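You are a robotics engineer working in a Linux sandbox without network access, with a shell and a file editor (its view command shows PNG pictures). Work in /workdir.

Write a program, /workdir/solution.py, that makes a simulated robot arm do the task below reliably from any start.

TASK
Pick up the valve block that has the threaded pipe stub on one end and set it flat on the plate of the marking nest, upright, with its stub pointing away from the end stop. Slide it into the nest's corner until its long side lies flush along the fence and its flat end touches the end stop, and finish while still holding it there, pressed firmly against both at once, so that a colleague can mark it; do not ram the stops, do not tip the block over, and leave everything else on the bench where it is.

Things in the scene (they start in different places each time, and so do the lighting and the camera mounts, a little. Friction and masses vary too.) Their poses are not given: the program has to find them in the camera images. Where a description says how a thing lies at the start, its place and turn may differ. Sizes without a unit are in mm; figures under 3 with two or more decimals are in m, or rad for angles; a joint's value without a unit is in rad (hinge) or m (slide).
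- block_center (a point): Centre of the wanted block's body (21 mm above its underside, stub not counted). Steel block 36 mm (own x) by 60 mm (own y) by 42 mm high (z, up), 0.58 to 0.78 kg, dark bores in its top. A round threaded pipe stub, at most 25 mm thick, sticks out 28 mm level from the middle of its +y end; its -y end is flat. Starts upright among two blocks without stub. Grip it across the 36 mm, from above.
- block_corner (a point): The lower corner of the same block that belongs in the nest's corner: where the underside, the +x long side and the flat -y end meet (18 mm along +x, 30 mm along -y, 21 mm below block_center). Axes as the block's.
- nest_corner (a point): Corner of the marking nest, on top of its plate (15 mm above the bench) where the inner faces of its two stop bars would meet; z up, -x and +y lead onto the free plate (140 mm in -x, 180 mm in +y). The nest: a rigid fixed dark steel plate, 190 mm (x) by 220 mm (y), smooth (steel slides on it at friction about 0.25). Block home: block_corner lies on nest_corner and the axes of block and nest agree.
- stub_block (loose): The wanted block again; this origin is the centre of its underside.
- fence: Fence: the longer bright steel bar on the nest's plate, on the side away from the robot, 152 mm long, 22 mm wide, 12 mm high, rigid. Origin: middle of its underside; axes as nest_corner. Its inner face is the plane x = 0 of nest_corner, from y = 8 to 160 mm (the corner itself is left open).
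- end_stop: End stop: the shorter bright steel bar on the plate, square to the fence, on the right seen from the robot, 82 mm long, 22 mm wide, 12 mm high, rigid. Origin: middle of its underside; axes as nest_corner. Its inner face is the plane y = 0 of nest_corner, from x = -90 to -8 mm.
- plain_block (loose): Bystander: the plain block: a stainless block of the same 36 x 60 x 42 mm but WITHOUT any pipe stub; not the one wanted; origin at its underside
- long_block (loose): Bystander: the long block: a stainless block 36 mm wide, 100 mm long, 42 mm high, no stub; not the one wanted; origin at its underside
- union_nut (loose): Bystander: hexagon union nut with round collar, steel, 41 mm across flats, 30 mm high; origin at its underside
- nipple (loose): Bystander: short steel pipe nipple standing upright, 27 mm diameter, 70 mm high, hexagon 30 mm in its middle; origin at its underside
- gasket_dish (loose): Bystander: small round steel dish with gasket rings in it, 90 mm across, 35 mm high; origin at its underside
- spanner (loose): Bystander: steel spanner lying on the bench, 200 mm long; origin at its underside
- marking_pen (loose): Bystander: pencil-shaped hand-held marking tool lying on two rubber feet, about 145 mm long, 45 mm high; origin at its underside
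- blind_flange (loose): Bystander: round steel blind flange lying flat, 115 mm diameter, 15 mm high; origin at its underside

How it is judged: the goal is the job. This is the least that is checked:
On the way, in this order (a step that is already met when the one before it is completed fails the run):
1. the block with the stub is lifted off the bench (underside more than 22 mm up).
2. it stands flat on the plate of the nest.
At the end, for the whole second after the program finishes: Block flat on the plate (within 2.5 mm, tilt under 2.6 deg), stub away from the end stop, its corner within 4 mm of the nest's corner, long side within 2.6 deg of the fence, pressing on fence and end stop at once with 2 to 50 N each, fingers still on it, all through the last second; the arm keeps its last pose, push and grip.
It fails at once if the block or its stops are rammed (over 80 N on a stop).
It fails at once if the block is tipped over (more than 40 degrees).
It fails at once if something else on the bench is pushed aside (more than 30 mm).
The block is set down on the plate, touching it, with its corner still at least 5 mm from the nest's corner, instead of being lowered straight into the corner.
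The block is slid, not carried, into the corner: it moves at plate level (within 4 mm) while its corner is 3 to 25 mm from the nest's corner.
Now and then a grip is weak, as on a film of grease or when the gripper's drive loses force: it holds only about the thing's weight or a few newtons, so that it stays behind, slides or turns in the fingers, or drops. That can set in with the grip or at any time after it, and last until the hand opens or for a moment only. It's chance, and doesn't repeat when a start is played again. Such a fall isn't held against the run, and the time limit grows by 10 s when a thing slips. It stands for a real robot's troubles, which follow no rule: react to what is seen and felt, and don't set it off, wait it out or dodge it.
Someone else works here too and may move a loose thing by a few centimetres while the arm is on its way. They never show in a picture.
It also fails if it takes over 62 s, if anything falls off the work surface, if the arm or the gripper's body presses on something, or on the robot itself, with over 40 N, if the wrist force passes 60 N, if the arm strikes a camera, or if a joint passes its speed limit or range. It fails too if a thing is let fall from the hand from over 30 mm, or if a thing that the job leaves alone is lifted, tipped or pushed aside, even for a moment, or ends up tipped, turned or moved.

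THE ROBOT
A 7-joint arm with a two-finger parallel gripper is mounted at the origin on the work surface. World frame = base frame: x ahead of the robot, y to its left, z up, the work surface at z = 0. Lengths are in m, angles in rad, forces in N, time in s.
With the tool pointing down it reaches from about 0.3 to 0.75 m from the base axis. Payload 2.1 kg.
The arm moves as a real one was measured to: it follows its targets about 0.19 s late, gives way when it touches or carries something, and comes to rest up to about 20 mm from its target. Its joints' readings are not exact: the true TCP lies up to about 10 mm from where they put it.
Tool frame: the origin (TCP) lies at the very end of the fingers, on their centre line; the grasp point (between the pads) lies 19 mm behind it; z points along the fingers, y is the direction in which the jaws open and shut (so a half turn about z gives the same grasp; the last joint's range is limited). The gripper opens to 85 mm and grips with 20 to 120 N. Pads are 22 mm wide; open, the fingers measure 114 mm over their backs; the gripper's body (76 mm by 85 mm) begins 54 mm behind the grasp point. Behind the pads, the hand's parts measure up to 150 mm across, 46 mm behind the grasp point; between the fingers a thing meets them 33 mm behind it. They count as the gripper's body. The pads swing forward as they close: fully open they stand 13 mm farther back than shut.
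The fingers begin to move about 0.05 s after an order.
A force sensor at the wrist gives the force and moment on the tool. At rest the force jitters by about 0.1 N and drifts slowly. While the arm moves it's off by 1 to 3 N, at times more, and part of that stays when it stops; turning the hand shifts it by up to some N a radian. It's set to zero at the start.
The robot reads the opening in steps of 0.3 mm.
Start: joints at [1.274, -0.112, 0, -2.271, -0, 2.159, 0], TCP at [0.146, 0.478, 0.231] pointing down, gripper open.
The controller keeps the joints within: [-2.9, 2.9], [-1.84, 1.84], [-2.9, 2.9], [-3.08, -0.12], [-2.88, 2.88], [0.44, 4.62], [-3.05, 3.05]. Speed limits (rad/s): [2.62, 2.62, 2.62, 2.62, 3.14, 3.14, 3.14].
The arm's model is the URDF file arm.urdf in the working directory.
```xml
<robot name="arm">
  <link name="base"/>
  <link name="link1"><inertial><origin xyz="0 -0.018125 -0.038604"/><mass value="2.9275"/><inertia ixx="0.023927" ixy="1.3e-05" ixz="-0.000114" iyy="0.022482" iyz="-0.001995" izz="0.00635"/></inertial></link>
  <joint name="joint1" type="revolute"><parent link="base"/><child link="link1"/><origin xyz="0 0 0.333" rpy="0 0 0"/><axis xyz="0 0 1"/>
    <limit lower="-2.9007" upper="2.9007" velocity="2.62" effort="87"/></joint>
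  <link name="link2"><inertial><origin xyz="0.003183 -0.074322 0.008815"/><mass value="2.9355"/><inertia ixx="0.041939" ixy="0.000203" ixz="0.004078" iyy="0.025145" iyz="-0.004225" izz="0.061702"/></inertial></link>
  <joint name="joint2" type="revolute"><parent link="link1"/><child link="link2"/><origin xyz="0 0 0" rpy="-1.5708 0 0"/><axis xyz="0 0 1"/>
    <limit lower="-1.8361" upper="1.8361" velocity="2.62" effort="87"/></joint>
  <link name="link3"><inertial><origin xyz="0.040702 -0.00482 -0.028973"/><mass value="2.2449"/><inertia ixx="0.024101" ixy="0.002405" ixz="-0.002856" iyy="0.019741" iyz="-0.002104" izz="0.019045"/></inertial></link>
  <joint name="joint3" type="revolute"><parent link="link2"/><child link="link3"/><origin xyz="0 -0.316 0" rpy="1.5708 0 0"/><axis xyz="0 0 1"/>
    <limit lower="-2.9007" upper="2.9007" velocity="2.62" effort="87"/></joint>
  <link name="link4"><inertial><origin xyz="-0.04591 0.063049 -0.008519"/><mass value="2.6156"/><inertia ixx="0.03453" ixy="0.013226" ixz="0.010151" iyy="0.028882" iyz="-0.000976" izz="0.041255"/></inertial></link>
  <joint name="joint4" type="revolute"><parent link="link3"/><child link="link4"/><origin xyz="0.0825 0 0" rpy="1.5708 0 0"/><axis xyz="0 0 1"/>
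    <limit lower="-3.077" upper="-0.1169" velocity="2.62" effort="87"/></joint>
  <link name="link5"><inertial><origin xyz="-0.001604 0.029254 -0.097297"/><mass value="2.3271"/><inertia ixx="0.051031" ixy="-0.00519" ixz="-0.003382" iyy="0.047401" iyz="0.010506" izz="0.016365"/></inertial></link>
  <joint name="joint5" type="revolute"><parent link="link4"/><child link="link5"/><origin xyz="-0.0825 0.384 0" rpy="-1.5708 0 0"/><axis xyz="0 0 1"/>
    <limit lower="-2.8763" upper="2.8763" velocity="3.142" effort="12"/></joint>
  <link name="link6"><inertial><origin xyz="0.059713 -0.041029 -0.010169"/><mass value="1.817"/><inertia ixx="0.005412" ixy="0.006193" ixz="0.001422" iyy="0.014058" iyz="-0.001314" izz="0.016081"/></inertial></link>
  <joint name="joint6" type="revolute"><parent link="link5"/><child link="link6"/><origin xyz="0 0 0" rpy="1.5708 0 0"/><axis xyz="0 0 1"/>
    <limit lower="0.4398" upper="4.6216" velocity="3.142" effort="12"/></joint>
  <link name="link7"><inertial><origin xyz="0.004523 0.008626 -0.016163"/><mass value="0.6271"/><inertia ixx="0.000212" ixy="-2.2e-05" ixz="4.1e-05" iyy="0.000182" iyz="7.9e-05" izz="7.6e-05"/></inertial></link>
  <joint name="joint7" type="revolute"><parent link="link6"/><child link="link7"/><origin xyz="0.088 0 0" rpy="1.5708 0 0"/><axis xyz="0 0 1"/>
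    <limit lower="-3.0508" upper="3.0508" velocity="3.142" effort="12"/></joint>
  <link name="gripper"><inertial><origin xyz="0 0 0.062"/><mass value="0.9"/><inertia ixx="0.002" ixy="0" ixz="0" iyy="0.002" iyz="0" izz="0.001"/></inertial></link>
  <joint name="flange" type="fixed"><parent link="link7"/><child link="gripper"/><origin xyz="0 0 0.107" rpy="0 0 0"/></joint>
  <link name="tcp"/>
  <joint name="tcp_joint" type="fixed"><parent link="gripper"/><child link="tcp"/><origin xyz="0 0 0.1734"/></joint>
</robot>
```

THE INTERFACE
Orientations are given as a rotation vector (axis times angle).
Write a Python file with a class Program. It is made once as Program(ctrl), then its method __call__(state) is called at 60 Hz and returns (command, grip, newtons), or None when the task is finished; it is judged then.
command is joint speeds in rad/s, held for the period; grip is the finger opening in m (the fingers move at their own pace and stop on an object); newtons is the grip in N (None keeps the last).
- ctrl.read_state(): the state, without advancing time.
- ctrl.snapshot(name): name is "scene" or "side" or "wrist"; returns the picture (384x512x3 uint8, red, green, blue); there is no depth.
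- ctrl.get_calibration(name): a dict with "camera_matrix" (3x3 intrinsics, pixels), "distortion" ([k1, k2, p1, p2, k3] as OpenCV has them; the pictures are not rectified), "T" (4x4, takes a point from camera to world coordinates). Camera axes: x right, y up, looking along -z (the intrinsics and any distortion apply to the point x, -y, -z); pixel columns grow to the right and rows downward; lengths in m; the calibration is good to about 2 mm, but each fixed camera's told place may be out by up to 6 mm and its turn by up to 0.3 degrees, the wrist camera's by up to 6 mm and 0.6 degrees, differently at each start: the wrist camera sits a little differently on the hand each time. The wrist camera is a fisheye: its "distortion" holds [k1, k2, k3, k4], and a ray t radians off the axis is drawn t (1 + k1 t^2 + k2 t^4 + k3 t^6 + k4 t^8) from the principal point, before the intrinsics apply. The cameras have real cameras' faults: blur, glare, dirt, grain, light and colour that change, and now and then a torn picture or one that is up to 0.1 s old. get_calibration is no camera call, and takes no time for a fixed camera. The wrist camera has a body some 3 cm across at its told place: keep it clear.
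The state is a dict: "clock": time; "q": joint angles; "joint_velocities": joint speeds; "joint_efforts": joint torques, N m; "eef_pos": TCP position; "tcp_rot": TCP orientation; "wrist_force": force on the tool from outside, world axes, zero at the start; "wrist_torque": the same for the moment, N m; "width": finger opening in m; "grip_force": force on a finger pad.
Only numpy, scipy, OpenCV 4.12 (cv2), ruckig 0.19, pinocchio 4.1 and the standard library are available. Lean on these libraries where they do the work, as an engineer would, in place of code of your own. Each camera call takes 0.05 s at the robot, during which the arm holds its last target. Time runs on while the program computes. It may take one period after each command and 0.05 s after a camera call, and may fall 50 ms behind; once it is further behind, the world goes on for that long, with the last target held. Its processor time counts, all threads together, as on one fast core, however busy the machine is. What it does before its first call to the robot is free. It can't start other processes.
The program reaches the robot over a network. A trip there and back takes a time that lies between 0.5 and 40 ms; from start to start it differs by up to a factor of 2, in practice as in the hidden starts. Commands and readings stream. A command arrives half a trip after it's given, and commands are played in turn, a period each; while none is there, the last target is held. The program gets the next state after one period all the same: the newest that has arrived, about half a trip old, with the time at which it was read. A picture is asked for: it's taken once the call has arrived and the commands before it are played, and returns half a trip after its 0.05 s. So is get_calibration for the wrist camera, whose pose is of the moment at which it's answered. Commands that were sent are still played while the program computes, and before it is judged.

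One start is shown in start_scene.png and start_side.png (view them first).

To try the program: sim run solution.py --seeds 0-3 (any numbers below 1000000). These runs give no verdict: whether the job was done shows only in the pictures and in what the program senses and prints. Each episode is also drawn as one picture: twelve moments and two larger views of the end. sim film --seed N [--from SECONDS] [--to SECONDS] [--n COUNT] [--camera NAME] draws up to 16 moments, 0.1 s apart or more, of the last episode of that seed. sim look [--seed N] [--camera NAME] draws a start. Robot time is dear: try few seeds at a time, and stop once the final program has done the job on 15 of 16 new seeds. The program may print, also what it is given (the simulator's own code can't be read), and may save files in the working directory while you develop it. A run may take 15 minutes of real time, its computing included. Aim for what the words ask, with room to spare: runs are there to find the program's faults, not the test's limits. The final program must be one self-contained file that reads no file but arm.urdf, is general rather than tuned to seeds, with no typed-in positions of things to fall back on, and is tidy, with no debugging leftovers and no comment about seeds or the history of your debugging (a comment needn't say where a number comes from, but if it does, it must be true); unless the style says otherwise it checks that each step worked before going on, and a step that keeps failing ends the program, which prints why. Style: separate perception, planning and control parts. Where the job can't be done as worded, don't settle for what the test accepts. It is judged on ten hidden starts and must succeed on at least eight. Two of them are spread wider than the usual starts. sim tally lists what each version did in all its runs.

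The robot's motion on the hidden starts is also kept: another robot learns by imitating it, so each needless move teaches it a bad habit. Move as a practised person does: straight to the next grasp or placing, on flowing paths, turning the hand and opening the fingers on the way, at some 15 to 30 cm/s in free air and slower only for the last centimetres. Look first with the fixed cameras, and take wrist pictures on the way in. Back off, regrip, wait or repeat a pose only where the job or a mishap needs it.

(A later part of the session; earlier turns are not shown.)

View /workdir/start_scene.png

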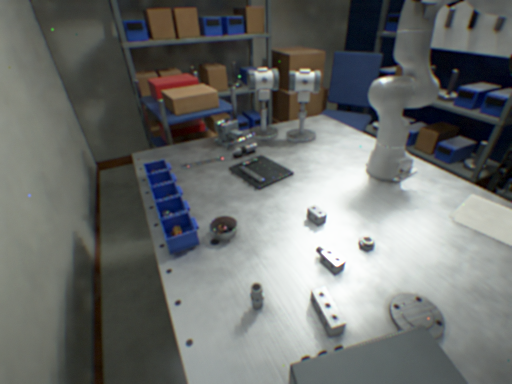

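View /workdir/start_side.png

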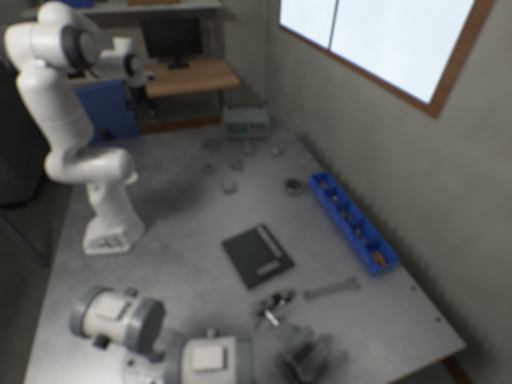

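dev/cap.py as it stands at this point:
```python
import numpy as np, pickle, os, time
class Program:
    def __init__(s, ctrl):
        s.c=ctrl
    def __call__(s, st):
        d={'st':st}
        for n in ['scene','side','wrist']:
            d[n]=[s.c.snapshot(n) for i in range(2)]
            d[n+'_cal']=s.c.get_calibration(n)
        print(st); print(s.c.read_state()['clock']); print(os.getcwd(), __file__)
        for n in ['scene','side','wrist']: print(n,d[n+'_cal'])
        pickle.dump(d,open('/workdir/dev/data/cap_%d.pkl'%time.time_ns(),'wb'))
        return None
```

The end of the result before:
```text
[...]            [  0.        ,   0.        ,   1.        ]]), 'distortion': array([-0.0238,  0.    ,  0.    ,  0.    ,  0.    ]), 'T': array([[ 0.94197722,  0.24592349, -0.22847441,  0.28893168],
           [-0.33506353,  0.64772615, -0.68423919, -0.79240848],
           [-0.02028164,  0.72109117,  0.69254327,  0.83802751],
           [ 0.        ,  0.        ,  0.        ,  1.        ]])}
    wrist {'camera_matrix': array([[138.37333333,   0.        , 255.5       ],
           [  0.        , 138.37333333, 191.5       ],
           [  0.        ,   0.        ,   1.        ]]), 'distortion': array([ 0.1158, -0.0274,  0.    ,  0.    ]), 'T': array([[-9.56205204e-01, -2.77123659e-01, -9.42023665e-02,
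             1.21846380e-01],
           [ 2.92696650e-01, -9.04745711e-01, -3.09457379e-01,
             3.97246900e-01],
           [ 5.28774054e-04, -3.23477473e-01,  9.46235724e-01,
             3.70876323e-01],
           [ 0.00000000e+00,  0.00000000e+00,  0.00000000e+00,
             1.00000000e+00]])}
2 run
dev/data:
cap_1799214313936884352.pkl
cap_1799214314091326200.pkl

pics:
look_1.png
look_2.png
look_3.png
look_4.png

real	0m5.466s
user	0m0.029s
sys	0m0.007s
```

```bash
cd /workdir; sed -i '/print/d' dev/cap.py; sim run dev/cap.py --seeds 2-19 | tail -3; i=0; for f in $(ls dev/data/cap_*.pkl); do mv $f dev/data/start_$i.pkl; i=$((i+1)); done
cat > dev/util.py <<'E'
import numpy as np, cv2, pickle
def load(i): return pickle.load(open(f'/workdir/dev/data/start_{i}.pkl','rb'))
def proj(cal,P,T=None):
    T=cal['T'] if T is None else T
    p=(P-T[:3,3])@T[:3,:3]; x,y,z=p[...,0],-p[...,1],-p[...,2]
    K=cal['camera_matrix'];d=cal['distortion']
    if len(d)==4:
        r=np.hypot(x,y)+1e-12;t=np.arctan2(r,z);s=t*(1+d[0]*t**2+d[1]*t**4)/r
    else:
        r2=(x*x+y*y)/z/z; s=(1+d[0]*r2)/z
    return np.stack([K[0,0]*x*s+K[0,2],K[1,1]*y*s+K[1,2]],-1)
def top(img,cal,x0,x1,y0,y1,res,z=0,T=None):
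    X,Y=np.meshgrid(np.arange(x1,x0,-res),np.arange(y1,y0,-res),indexing='ij')
    uv=proj(cal,np.stack([X,Y,0*X+z],-1),T).astype('f4')
    return cv2.remap(img,uv[...,0],uv[...,1],cv2.INTER_CUBIC)
def save(n,im): cv2.imwrite('/workdir/dev/'+n+'.png',im[...,::-1] if im.ndim==3 else im)
def grid(ims,c):
    ims=list(ims)
    while len(ims)%c: ims.append(ims[0]*0)
    return np.vstack([np.hstack(ims[i:i+c]) for i in range(0,len(ims),c)])
E
cd dev; cat > v.py <<'E'
from util import *
for cam in ['scene','side']:
    ims=[]
    for i in range(12):
        d=load(i); im=top(d[cam][0],d[cam+'_cal'],0.2,0.9,-0.5,0.6,0.002,0.015)
        for x in np.arange(0.2,0.9,0.1):
            for y in np.arange(-.5,.6,.1): cv2.circle(im,(int((0.6-y)/.002),int((0.9-x)/.002)),1 if abs(y)>.01 else 2,(255,0,0),-1)
        ims.append(im)
    save('top_'+cam,grid(ims,3))
E
python v.py
```

View /workdir/dev/top_scene.png

View /workdir/dev/top_side.png

```text
seed 19: ran (1.67 s)
  peaks (forces smoothed over 0.04 s; joint_speed as a share of its limit): {'wrist_N': 0.05, 'joint_speed': 0.0}
18 run
```

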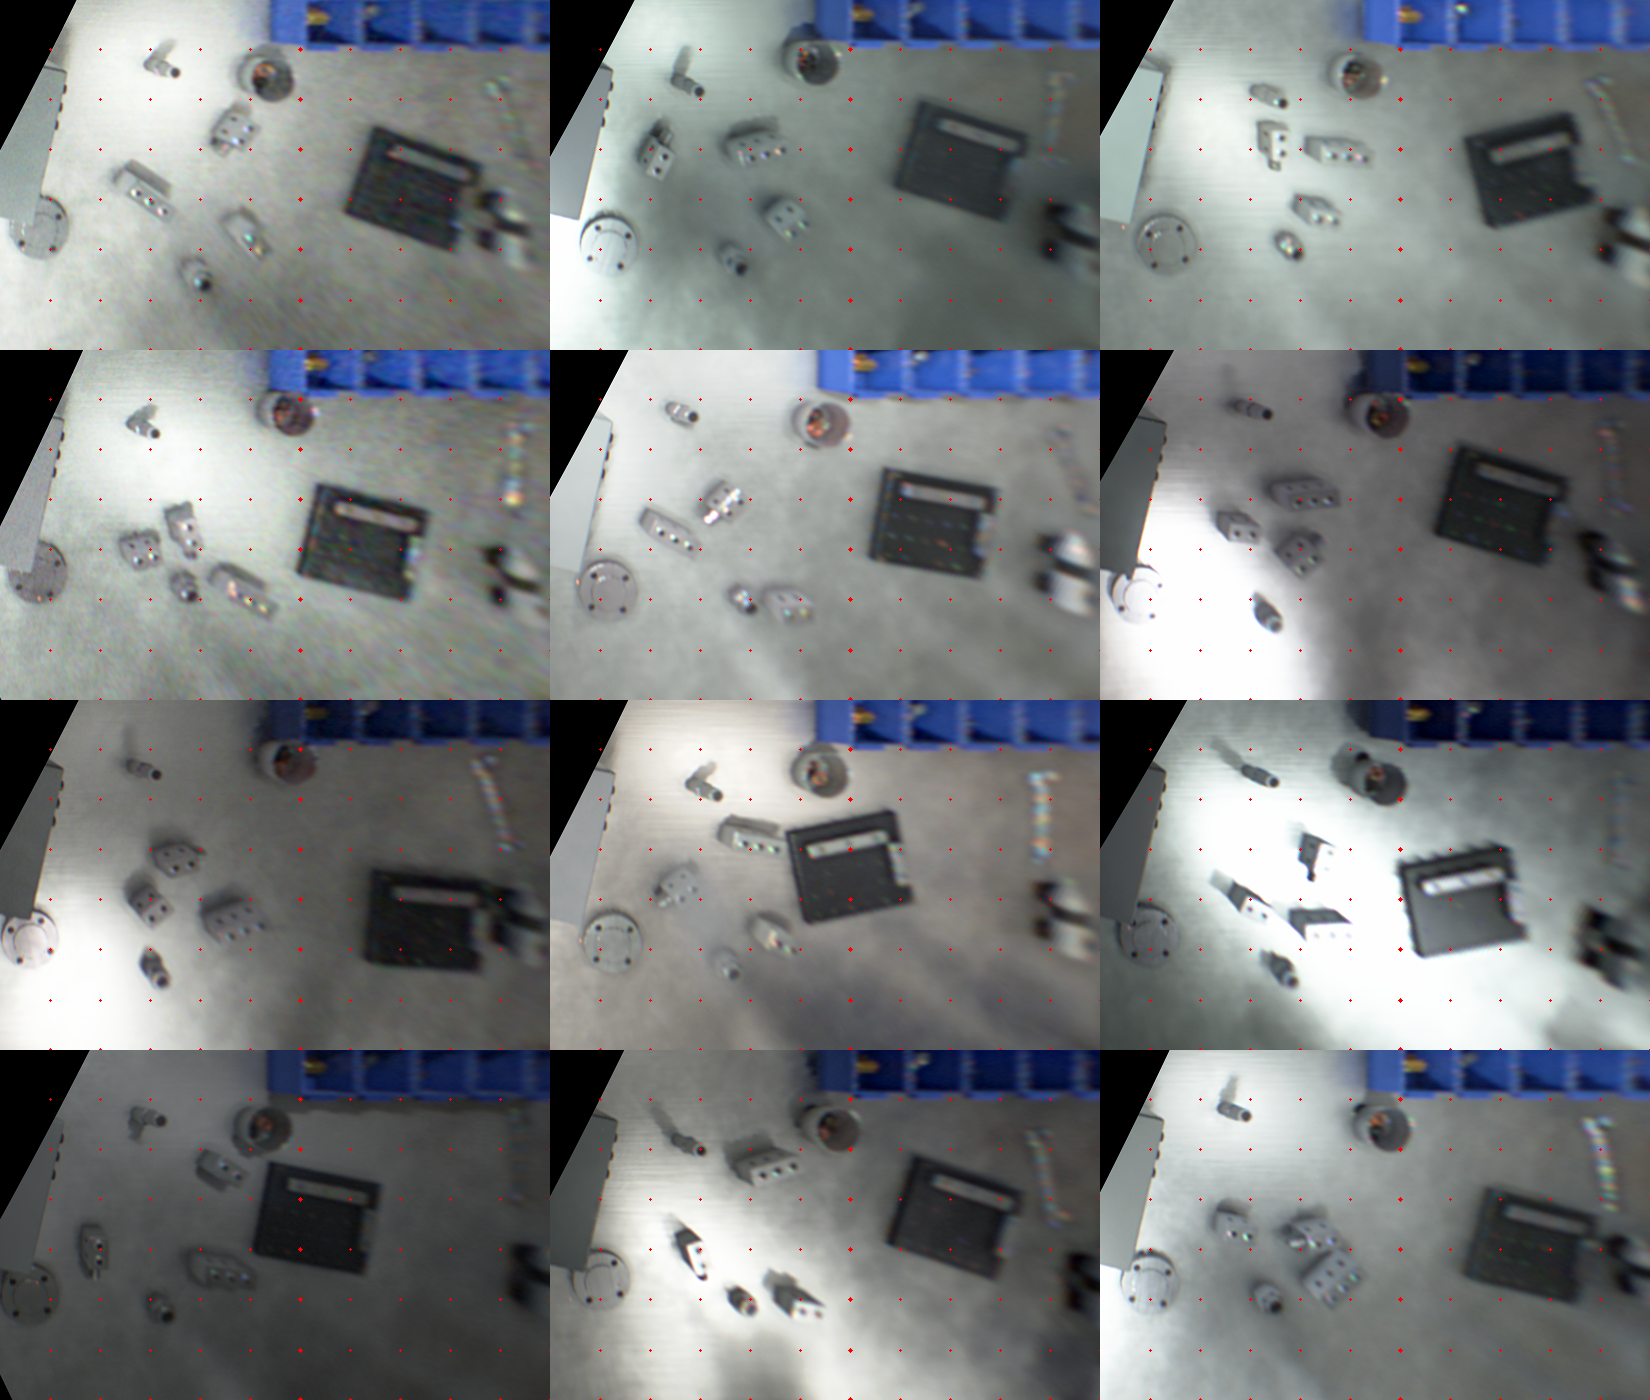

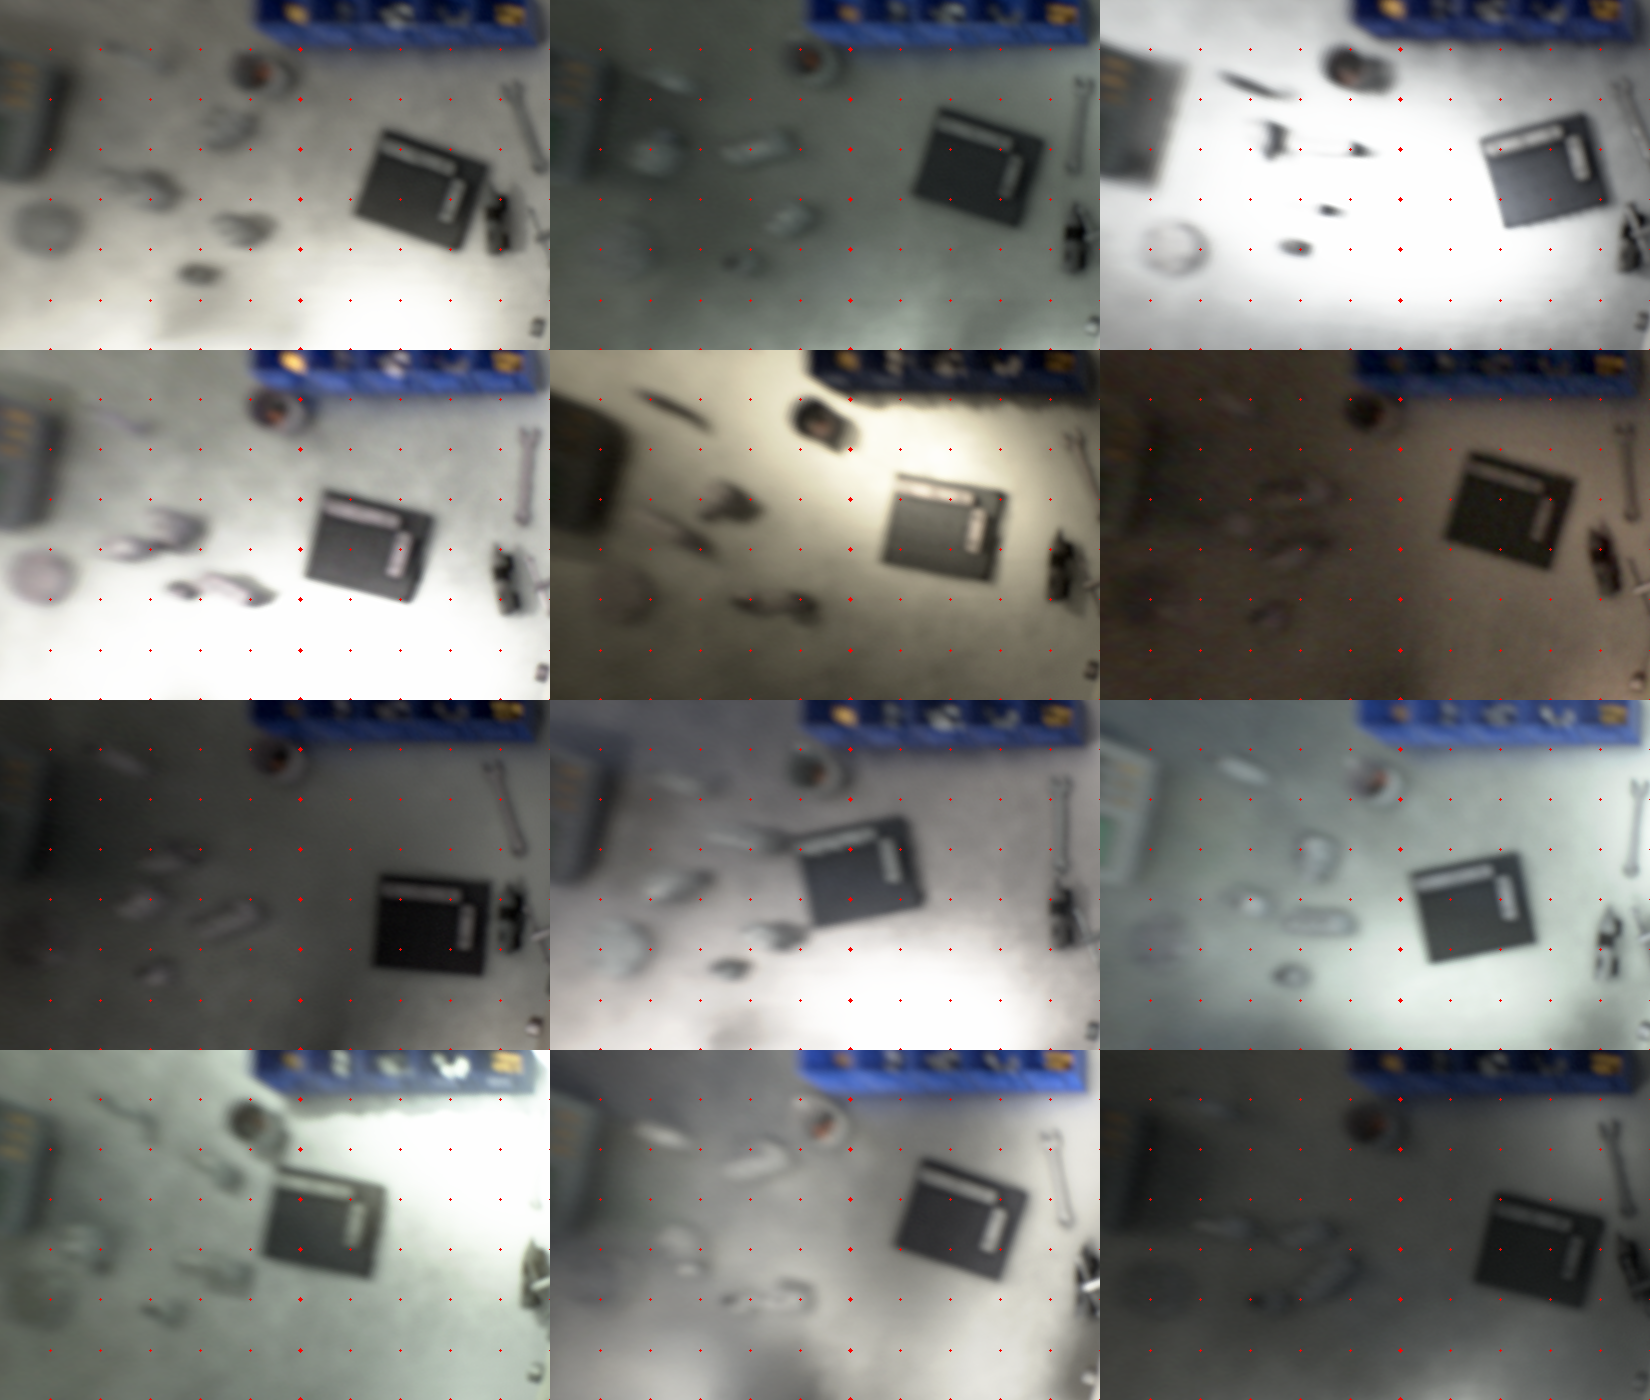

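```bash
cd /workdir/dev; cat > v.py <<'E'
from util import *
ims=[];w=[]
for i in range(20):
    d=load(i); im=d['scene'][0][170:340,200:400]
    im=cv2.normalize(im,None,0,255,cv2.NORM_MINMAX)
    ims.append(cv2.resize(im,None,fx=2.5,fy=2.5,interpolation=cv2.INTER_CUBIC))
    w.append(cv2.resize(d['wrist'][0][60:260,50:210],None,fx=2.5,fy=2.5,interpolation=cv2.INTER_CUBIC))
save('a',grid(ims[:12],4));save('b',grid(w[:12],4))
E
python v.py
```

View /workdir/dev/a.png

View /workdir/dev/b.png

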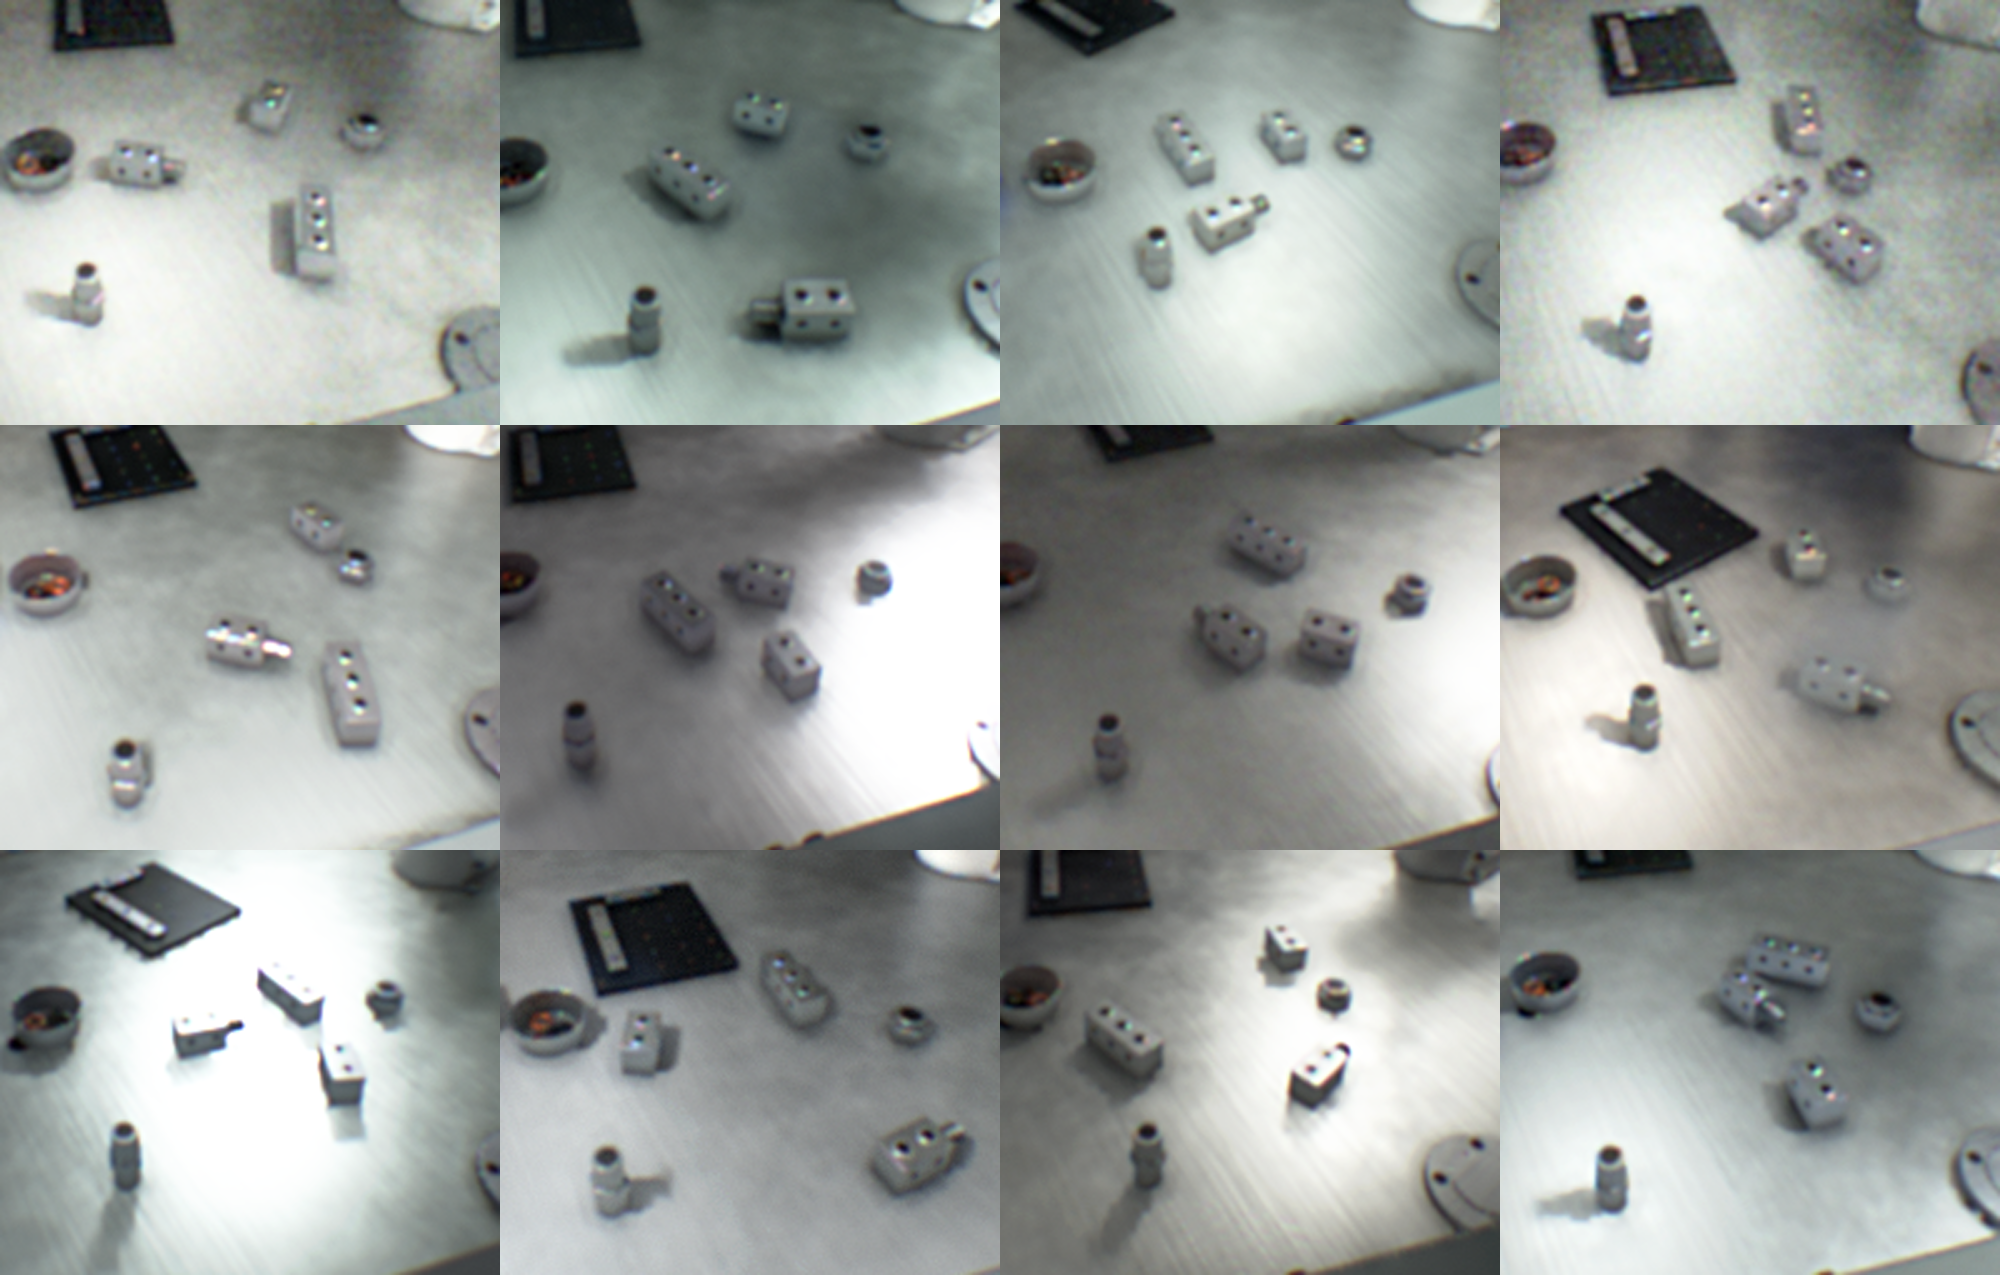

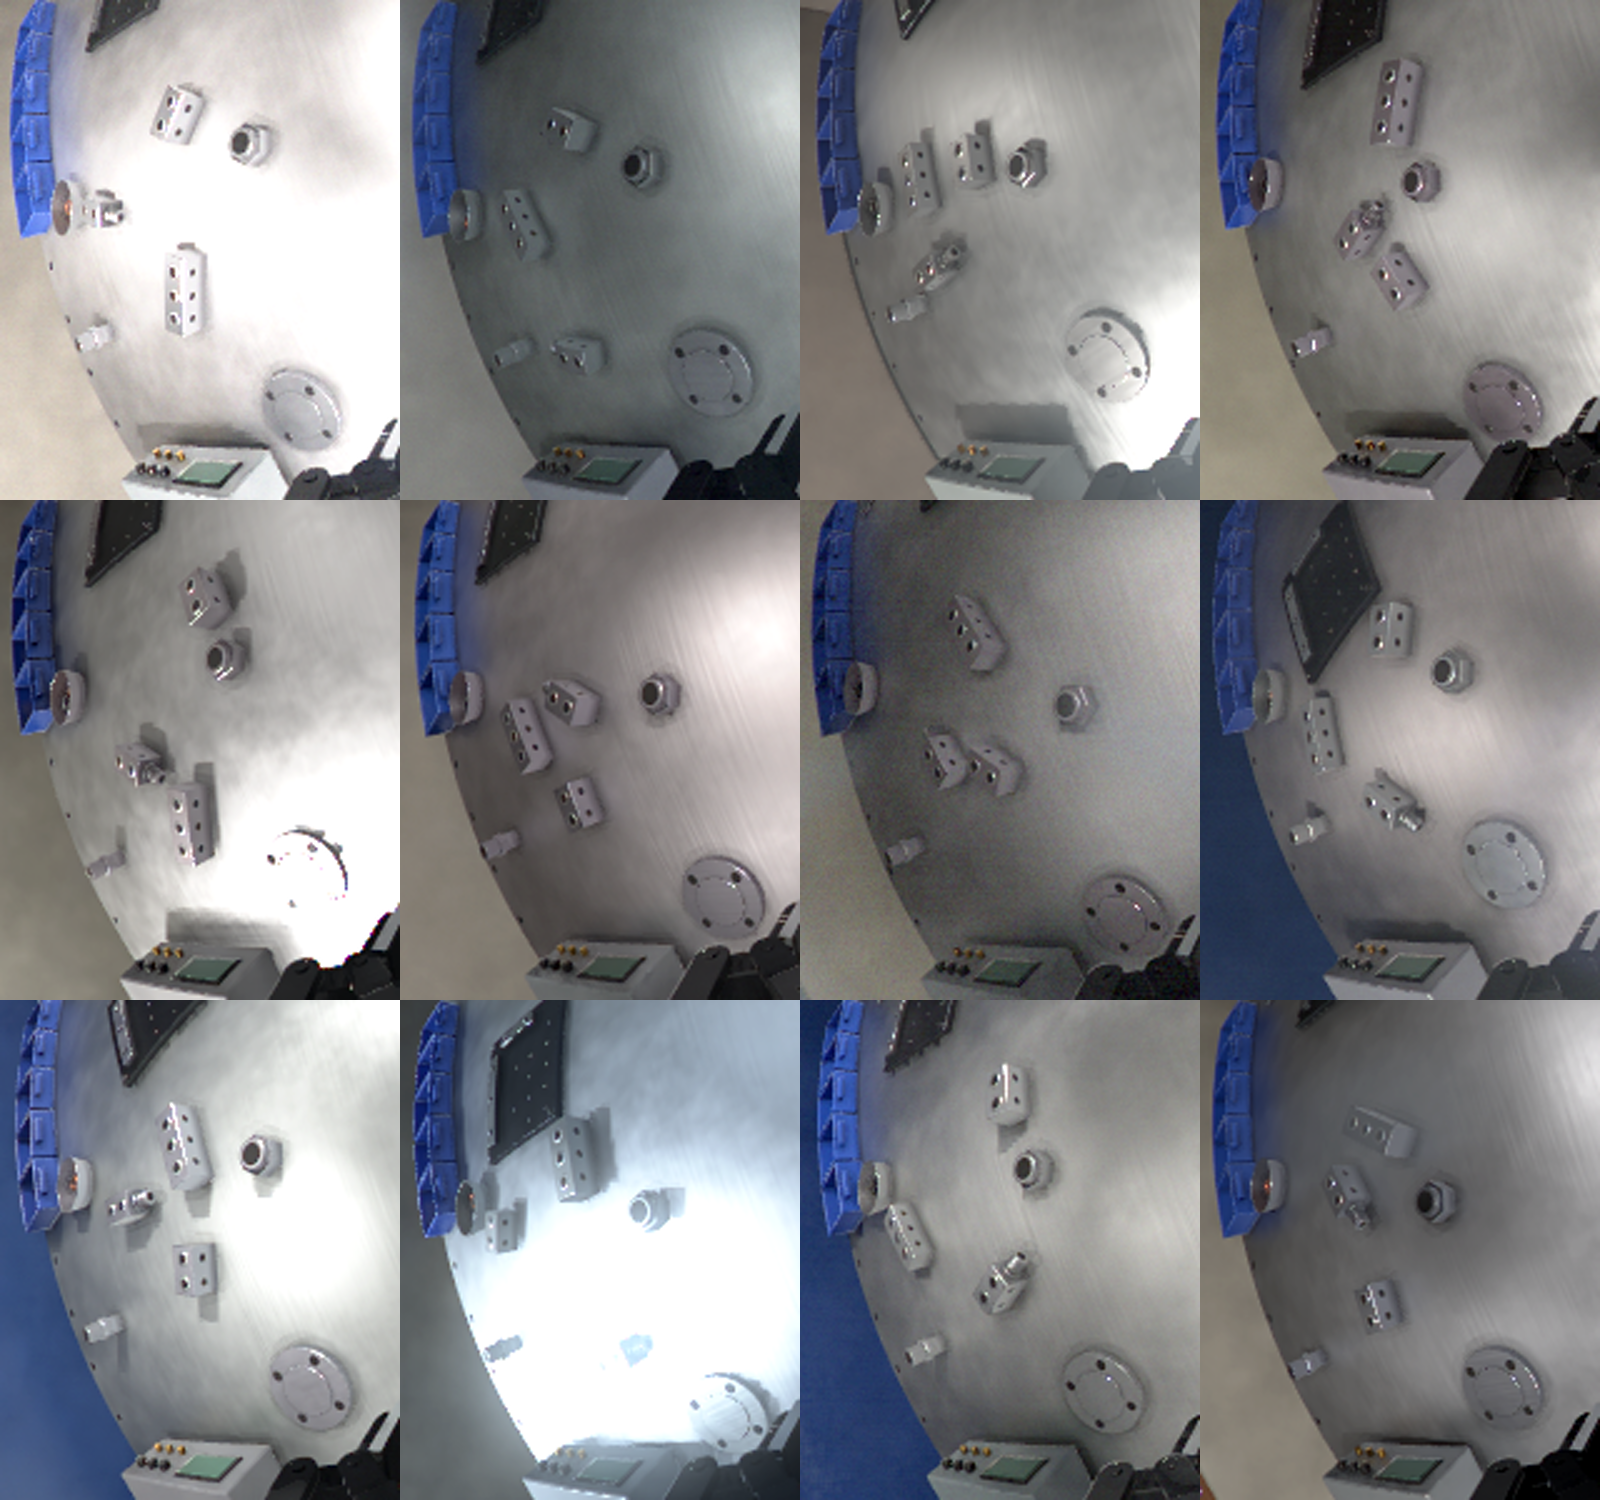

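```bash
cd /workdir; cat > dev/tour.py <<'E'
import numpy as np, pickle, time, pinocchio as pin
from scipy.spatial.transform import Rotation as Ro
class Program:
    def __init__(s, ctrl):
        s.c=ctrl; s.m=pin.buildModelFromUrdf('arm.urdf'); s.d=s.m.createData(); s.f=s.m.getFrameId('tcp')
        s.g=None; s.log=[]; s.pics=[]; s.grip=0.085
    def ik(s,q,p,yaw):
        R=Ro.from_euler('z',yaw).as_matrix()@np.diag([1,-1,-1.])
        q=q.copy()
        for i in range(4):
            J=pin.computeFrameJacobian(s.m,s.d,q,s.f,pin.LOCAL_WORLD_ALIGNED); pin.framesForwardKinematics(s.m,s.d,q); M=s.d.oMf[s.f]
            e=np.r_[p-M.translation,pin.log3(R@M.rotation.T),-q[2]]
            q+=np.linalg.solve(np.vstack([J,np.eye(7)[2]]),e)
        return q
    def snap(s,n='wrist'):
        t0=s.st['clock']; im=s.c.snapshot(n); st=s.c.read_state()
        s.pics.append(dict(name=n,im=im,t0=t0,st=st,cal=s.c.get_calibration(n) if n!='wrist' or s.still else None))
    def move(s,x,T,snaps=()):
        x0=s.x.copy(); n=int(T*60); s.still=False
        for i in range(1,n+1):
            u=i/n; u=u**3*(10-15*u+6*u*u); s.x=x0+(np.array(x)-x0)*u
            q=s.ik(s.qt,s.x[:3],s.x[3])
            if i in [int(a*n) for a in snaps]: s.snap()
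            yield (q-s.qt)*60
    def wait(s,T):
        for i in range(int(T*60)): yield np.zeros(7)
        s.still=True
    def run(s):
        s.qt=s.st['q'].copy(); s.x=np.r_[s.st['eef_pos'],1.274]; s.still=True
        for n in ['scene','side','wrist']: s.snap(n)
        yield from s.move([.53,.27,.17,.9],2.0,[.3,.5,.7,.9]); yield from s.wait(.8); s.snap()
        yield from s.move([.53,.25,.095,0.],1.2); yield from s.wait(.8); s.snap()
        s.grip=0.036
        yield from s.move([.50,-.12,.095,-1.5],2.0,[.5,.75]); yield from s.wait(.8); s.snap()
        yield from s.move([.52,-.12,.095,-1.5],1.0); yield from s.wait(.4)
        yield from s.move([.52,-.14,.095,-1.5],1.0); yield from s.wait(.4)
        yield from s.move([.52,-.14,.075,-1.5],1.0); yield from s.wait(.4); s.snap()
    def __call__(s, st):
        s.st=st
        if s.g is None: s.g=s.run()
        v=next(s.g,None)
        if v is None:
            pickle.dump(dict(log=s.log,pics=s.pics),open('/workdir/dev/data/tour_%d.pkl'%time.time_ns(),'wb')); return None
        s.log.append(dict(st,qt=s.qt.copy(),x=s.x.copy())); s.qt=s.qt+v/60
        return v,s.grip,60
E
sim run dev/tour.py --seeds 4-6; i=4; for f in $(ls dev/data/tour_1*.pkl); do mv $f dev/data/t_$i.pkl; i=$((i+1)); done
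cd dev; cat >> util.py <<'E'
def plot(name,t,series,W=1500,H=220):
    ims=[]
    cols=[(200,0,0),(0,150,0),(0,0,220),(200,140,0),(160,0,160),(0,160,160),(0,0,0)]
    for title,Y in series:
        Y=np.asarray(Y,float); Y=Y[:,None] if Y.ndim==1 else Y
        im=np.full((H,W,3),255,np.uint8); lo,hi=np.nanmin(Y),np.nanmax(Y); hi+=1e-9
        px=lambda x:((x-t[0])/(t[-1]-t[0])*(W-70)+60); py=lambda y:(H-15-(y-lo)/(hi-lo)*(H-30))
        st=10**np.floor(np.log10((hi-lo)/2)); st*= 5 if (hi-lo)/st>14 else 2 if (hi-lo)/st>7 else 1
        for y in np.arange(np.ceil(lo/st)*st,hi,st):
            cv2.line(im,(60,int(py(y))),(W,int(py(y))),(220,220,220)); cv2.putText(im,'%.4g'%round(y,6),(2,int(py(y))+4),0,.4,(0,0,0))
        for x in np.arange(np.ceil(t[0]),t[-1],1):
            cv2.line(im,(int(px(x)),0),(int(px(x)),H),(220,220,220)); cv2.putText(im,'%g'%x,(int(px(x)),H-2),0,.4,(0,0,0))
        for k in range(Y.shape[1]): cv2.polylines(im,[np.c_[px(t),py(Y[:,k])].astype(np.int32)],False,cols[k%7],1,cv2.LINE_AA)
        cv2.putText(im,title,(70,12),0,.5,(0,0,0)); ims.append(im)
    save(name,np.vstack(ims))
E
cat > v.py <<'E'
from util import *
from scipy.spatial.transform import Rotation as Ro
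d=pickle.load(open('data/t_4.pkl','rb')); L=d['log']; g=lambda k:np.array([l[k] for l in L]); t=g('clock')
plot('a',t,[('q-qt',g('q')-g('qt')),('pos err mm',1e3*(g('eef_pos')-g('x')[:,:3])),('v',np.gradient(g('eef_pos'),axis=0)/np.maximum(np.gradient(t),1e-3)[:,None]),('F',g('wrist_force')),('M',g('wrist_torque')),('w',g('width'))])
for p in d['pics']: print(p['name'],p['t0'],p['st']['clock'])
print(np.unique(np.round(np.diff(t),4),return_counts=True))
ims=[]
for s in (4,5,6):
    d=pickle.load(open(f'data/t_{s}.pkl','rb')); w=[p['im'] for p in d['pics'] if p['name']=='wrist']
    ims+=[w[k] for k in (2,5,6,9)]
save('b',grid(ims,4))
p=d['pics'][2]; M=np.eye(4);M[:3,:3]=Ro.from_rotvec(p['st']['tcp_rot']).as_matrix();M[:3,3]=p['st']['eef_pos'];print(np.linalg.inv(M)@p['cal']['T'])
E
python v.py
```

View /workdir/dev/a.png

View /workdir/dev/b.png

```text
seed 4: ran (13.97 s)
  peaks (forces smoothed over 0.04 s; joint_speed as a share of its limit): {'wrist_N': 1.92, 'joint_speed': 0.4}
seed 5: ran (14.02 s)
  peaks (forces smoothed over 0.04 s; joint_speed as a share of its limit): {'wrist_N': 1.92, 'joint_speed': 0.4}
seed 6: ran (13.97 s)
  peaks (forces smoothed over 0.04 s; joint_speed as a share of its limit): {'wrist_N': 1.92, 'joint_speed': 0.4}
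seed 4 drawn, picture: /workdir/pics/film_23_4.png
seed 5 drawn, picture: /workdir/pics/film_23_5.png
seed 6 drawn, picture: /workdir/pics/film_23_6.png
3 run
scene 0.0 0.0583
side 0.0 0.125
wrist 0.0 0.1833
wrist 0.7833 0.85
wrist 1.25 1.3167
wrist 1.7167 1.775
wrist 2.175 2.2417
wrist 3.2583 3.325
wrist 5.3417 5.4
wrist 6.4 6.4667
wrist 6.9667 7.0333
wrist 8.35 8.4167
wrist 12.625 12.6917
(array([0.0166, 0.0167, 0.075 , 0.0833, 0.0834, 0.0916, 0.0917, 0.1   ,
       0.2167]), array([232, 465,   1,   4,   1,   1,   1,   1,   1]))
[[ 2.57699987e-04 -9.44405952e-01 -3.28781586e-01 -8.48496037e-02]
 [-9.99999827e-01 -4.17119681e-04  4.14349139e-04  3.44322251e-04]
 [-5.28455063e-04  3.28781422e-01 -9.44405896e-01 -1.41920142e-01]
 [ 0.00000000e+00  0.00000000e+00  0.00000000e+00  1.00000000e+00]]
```

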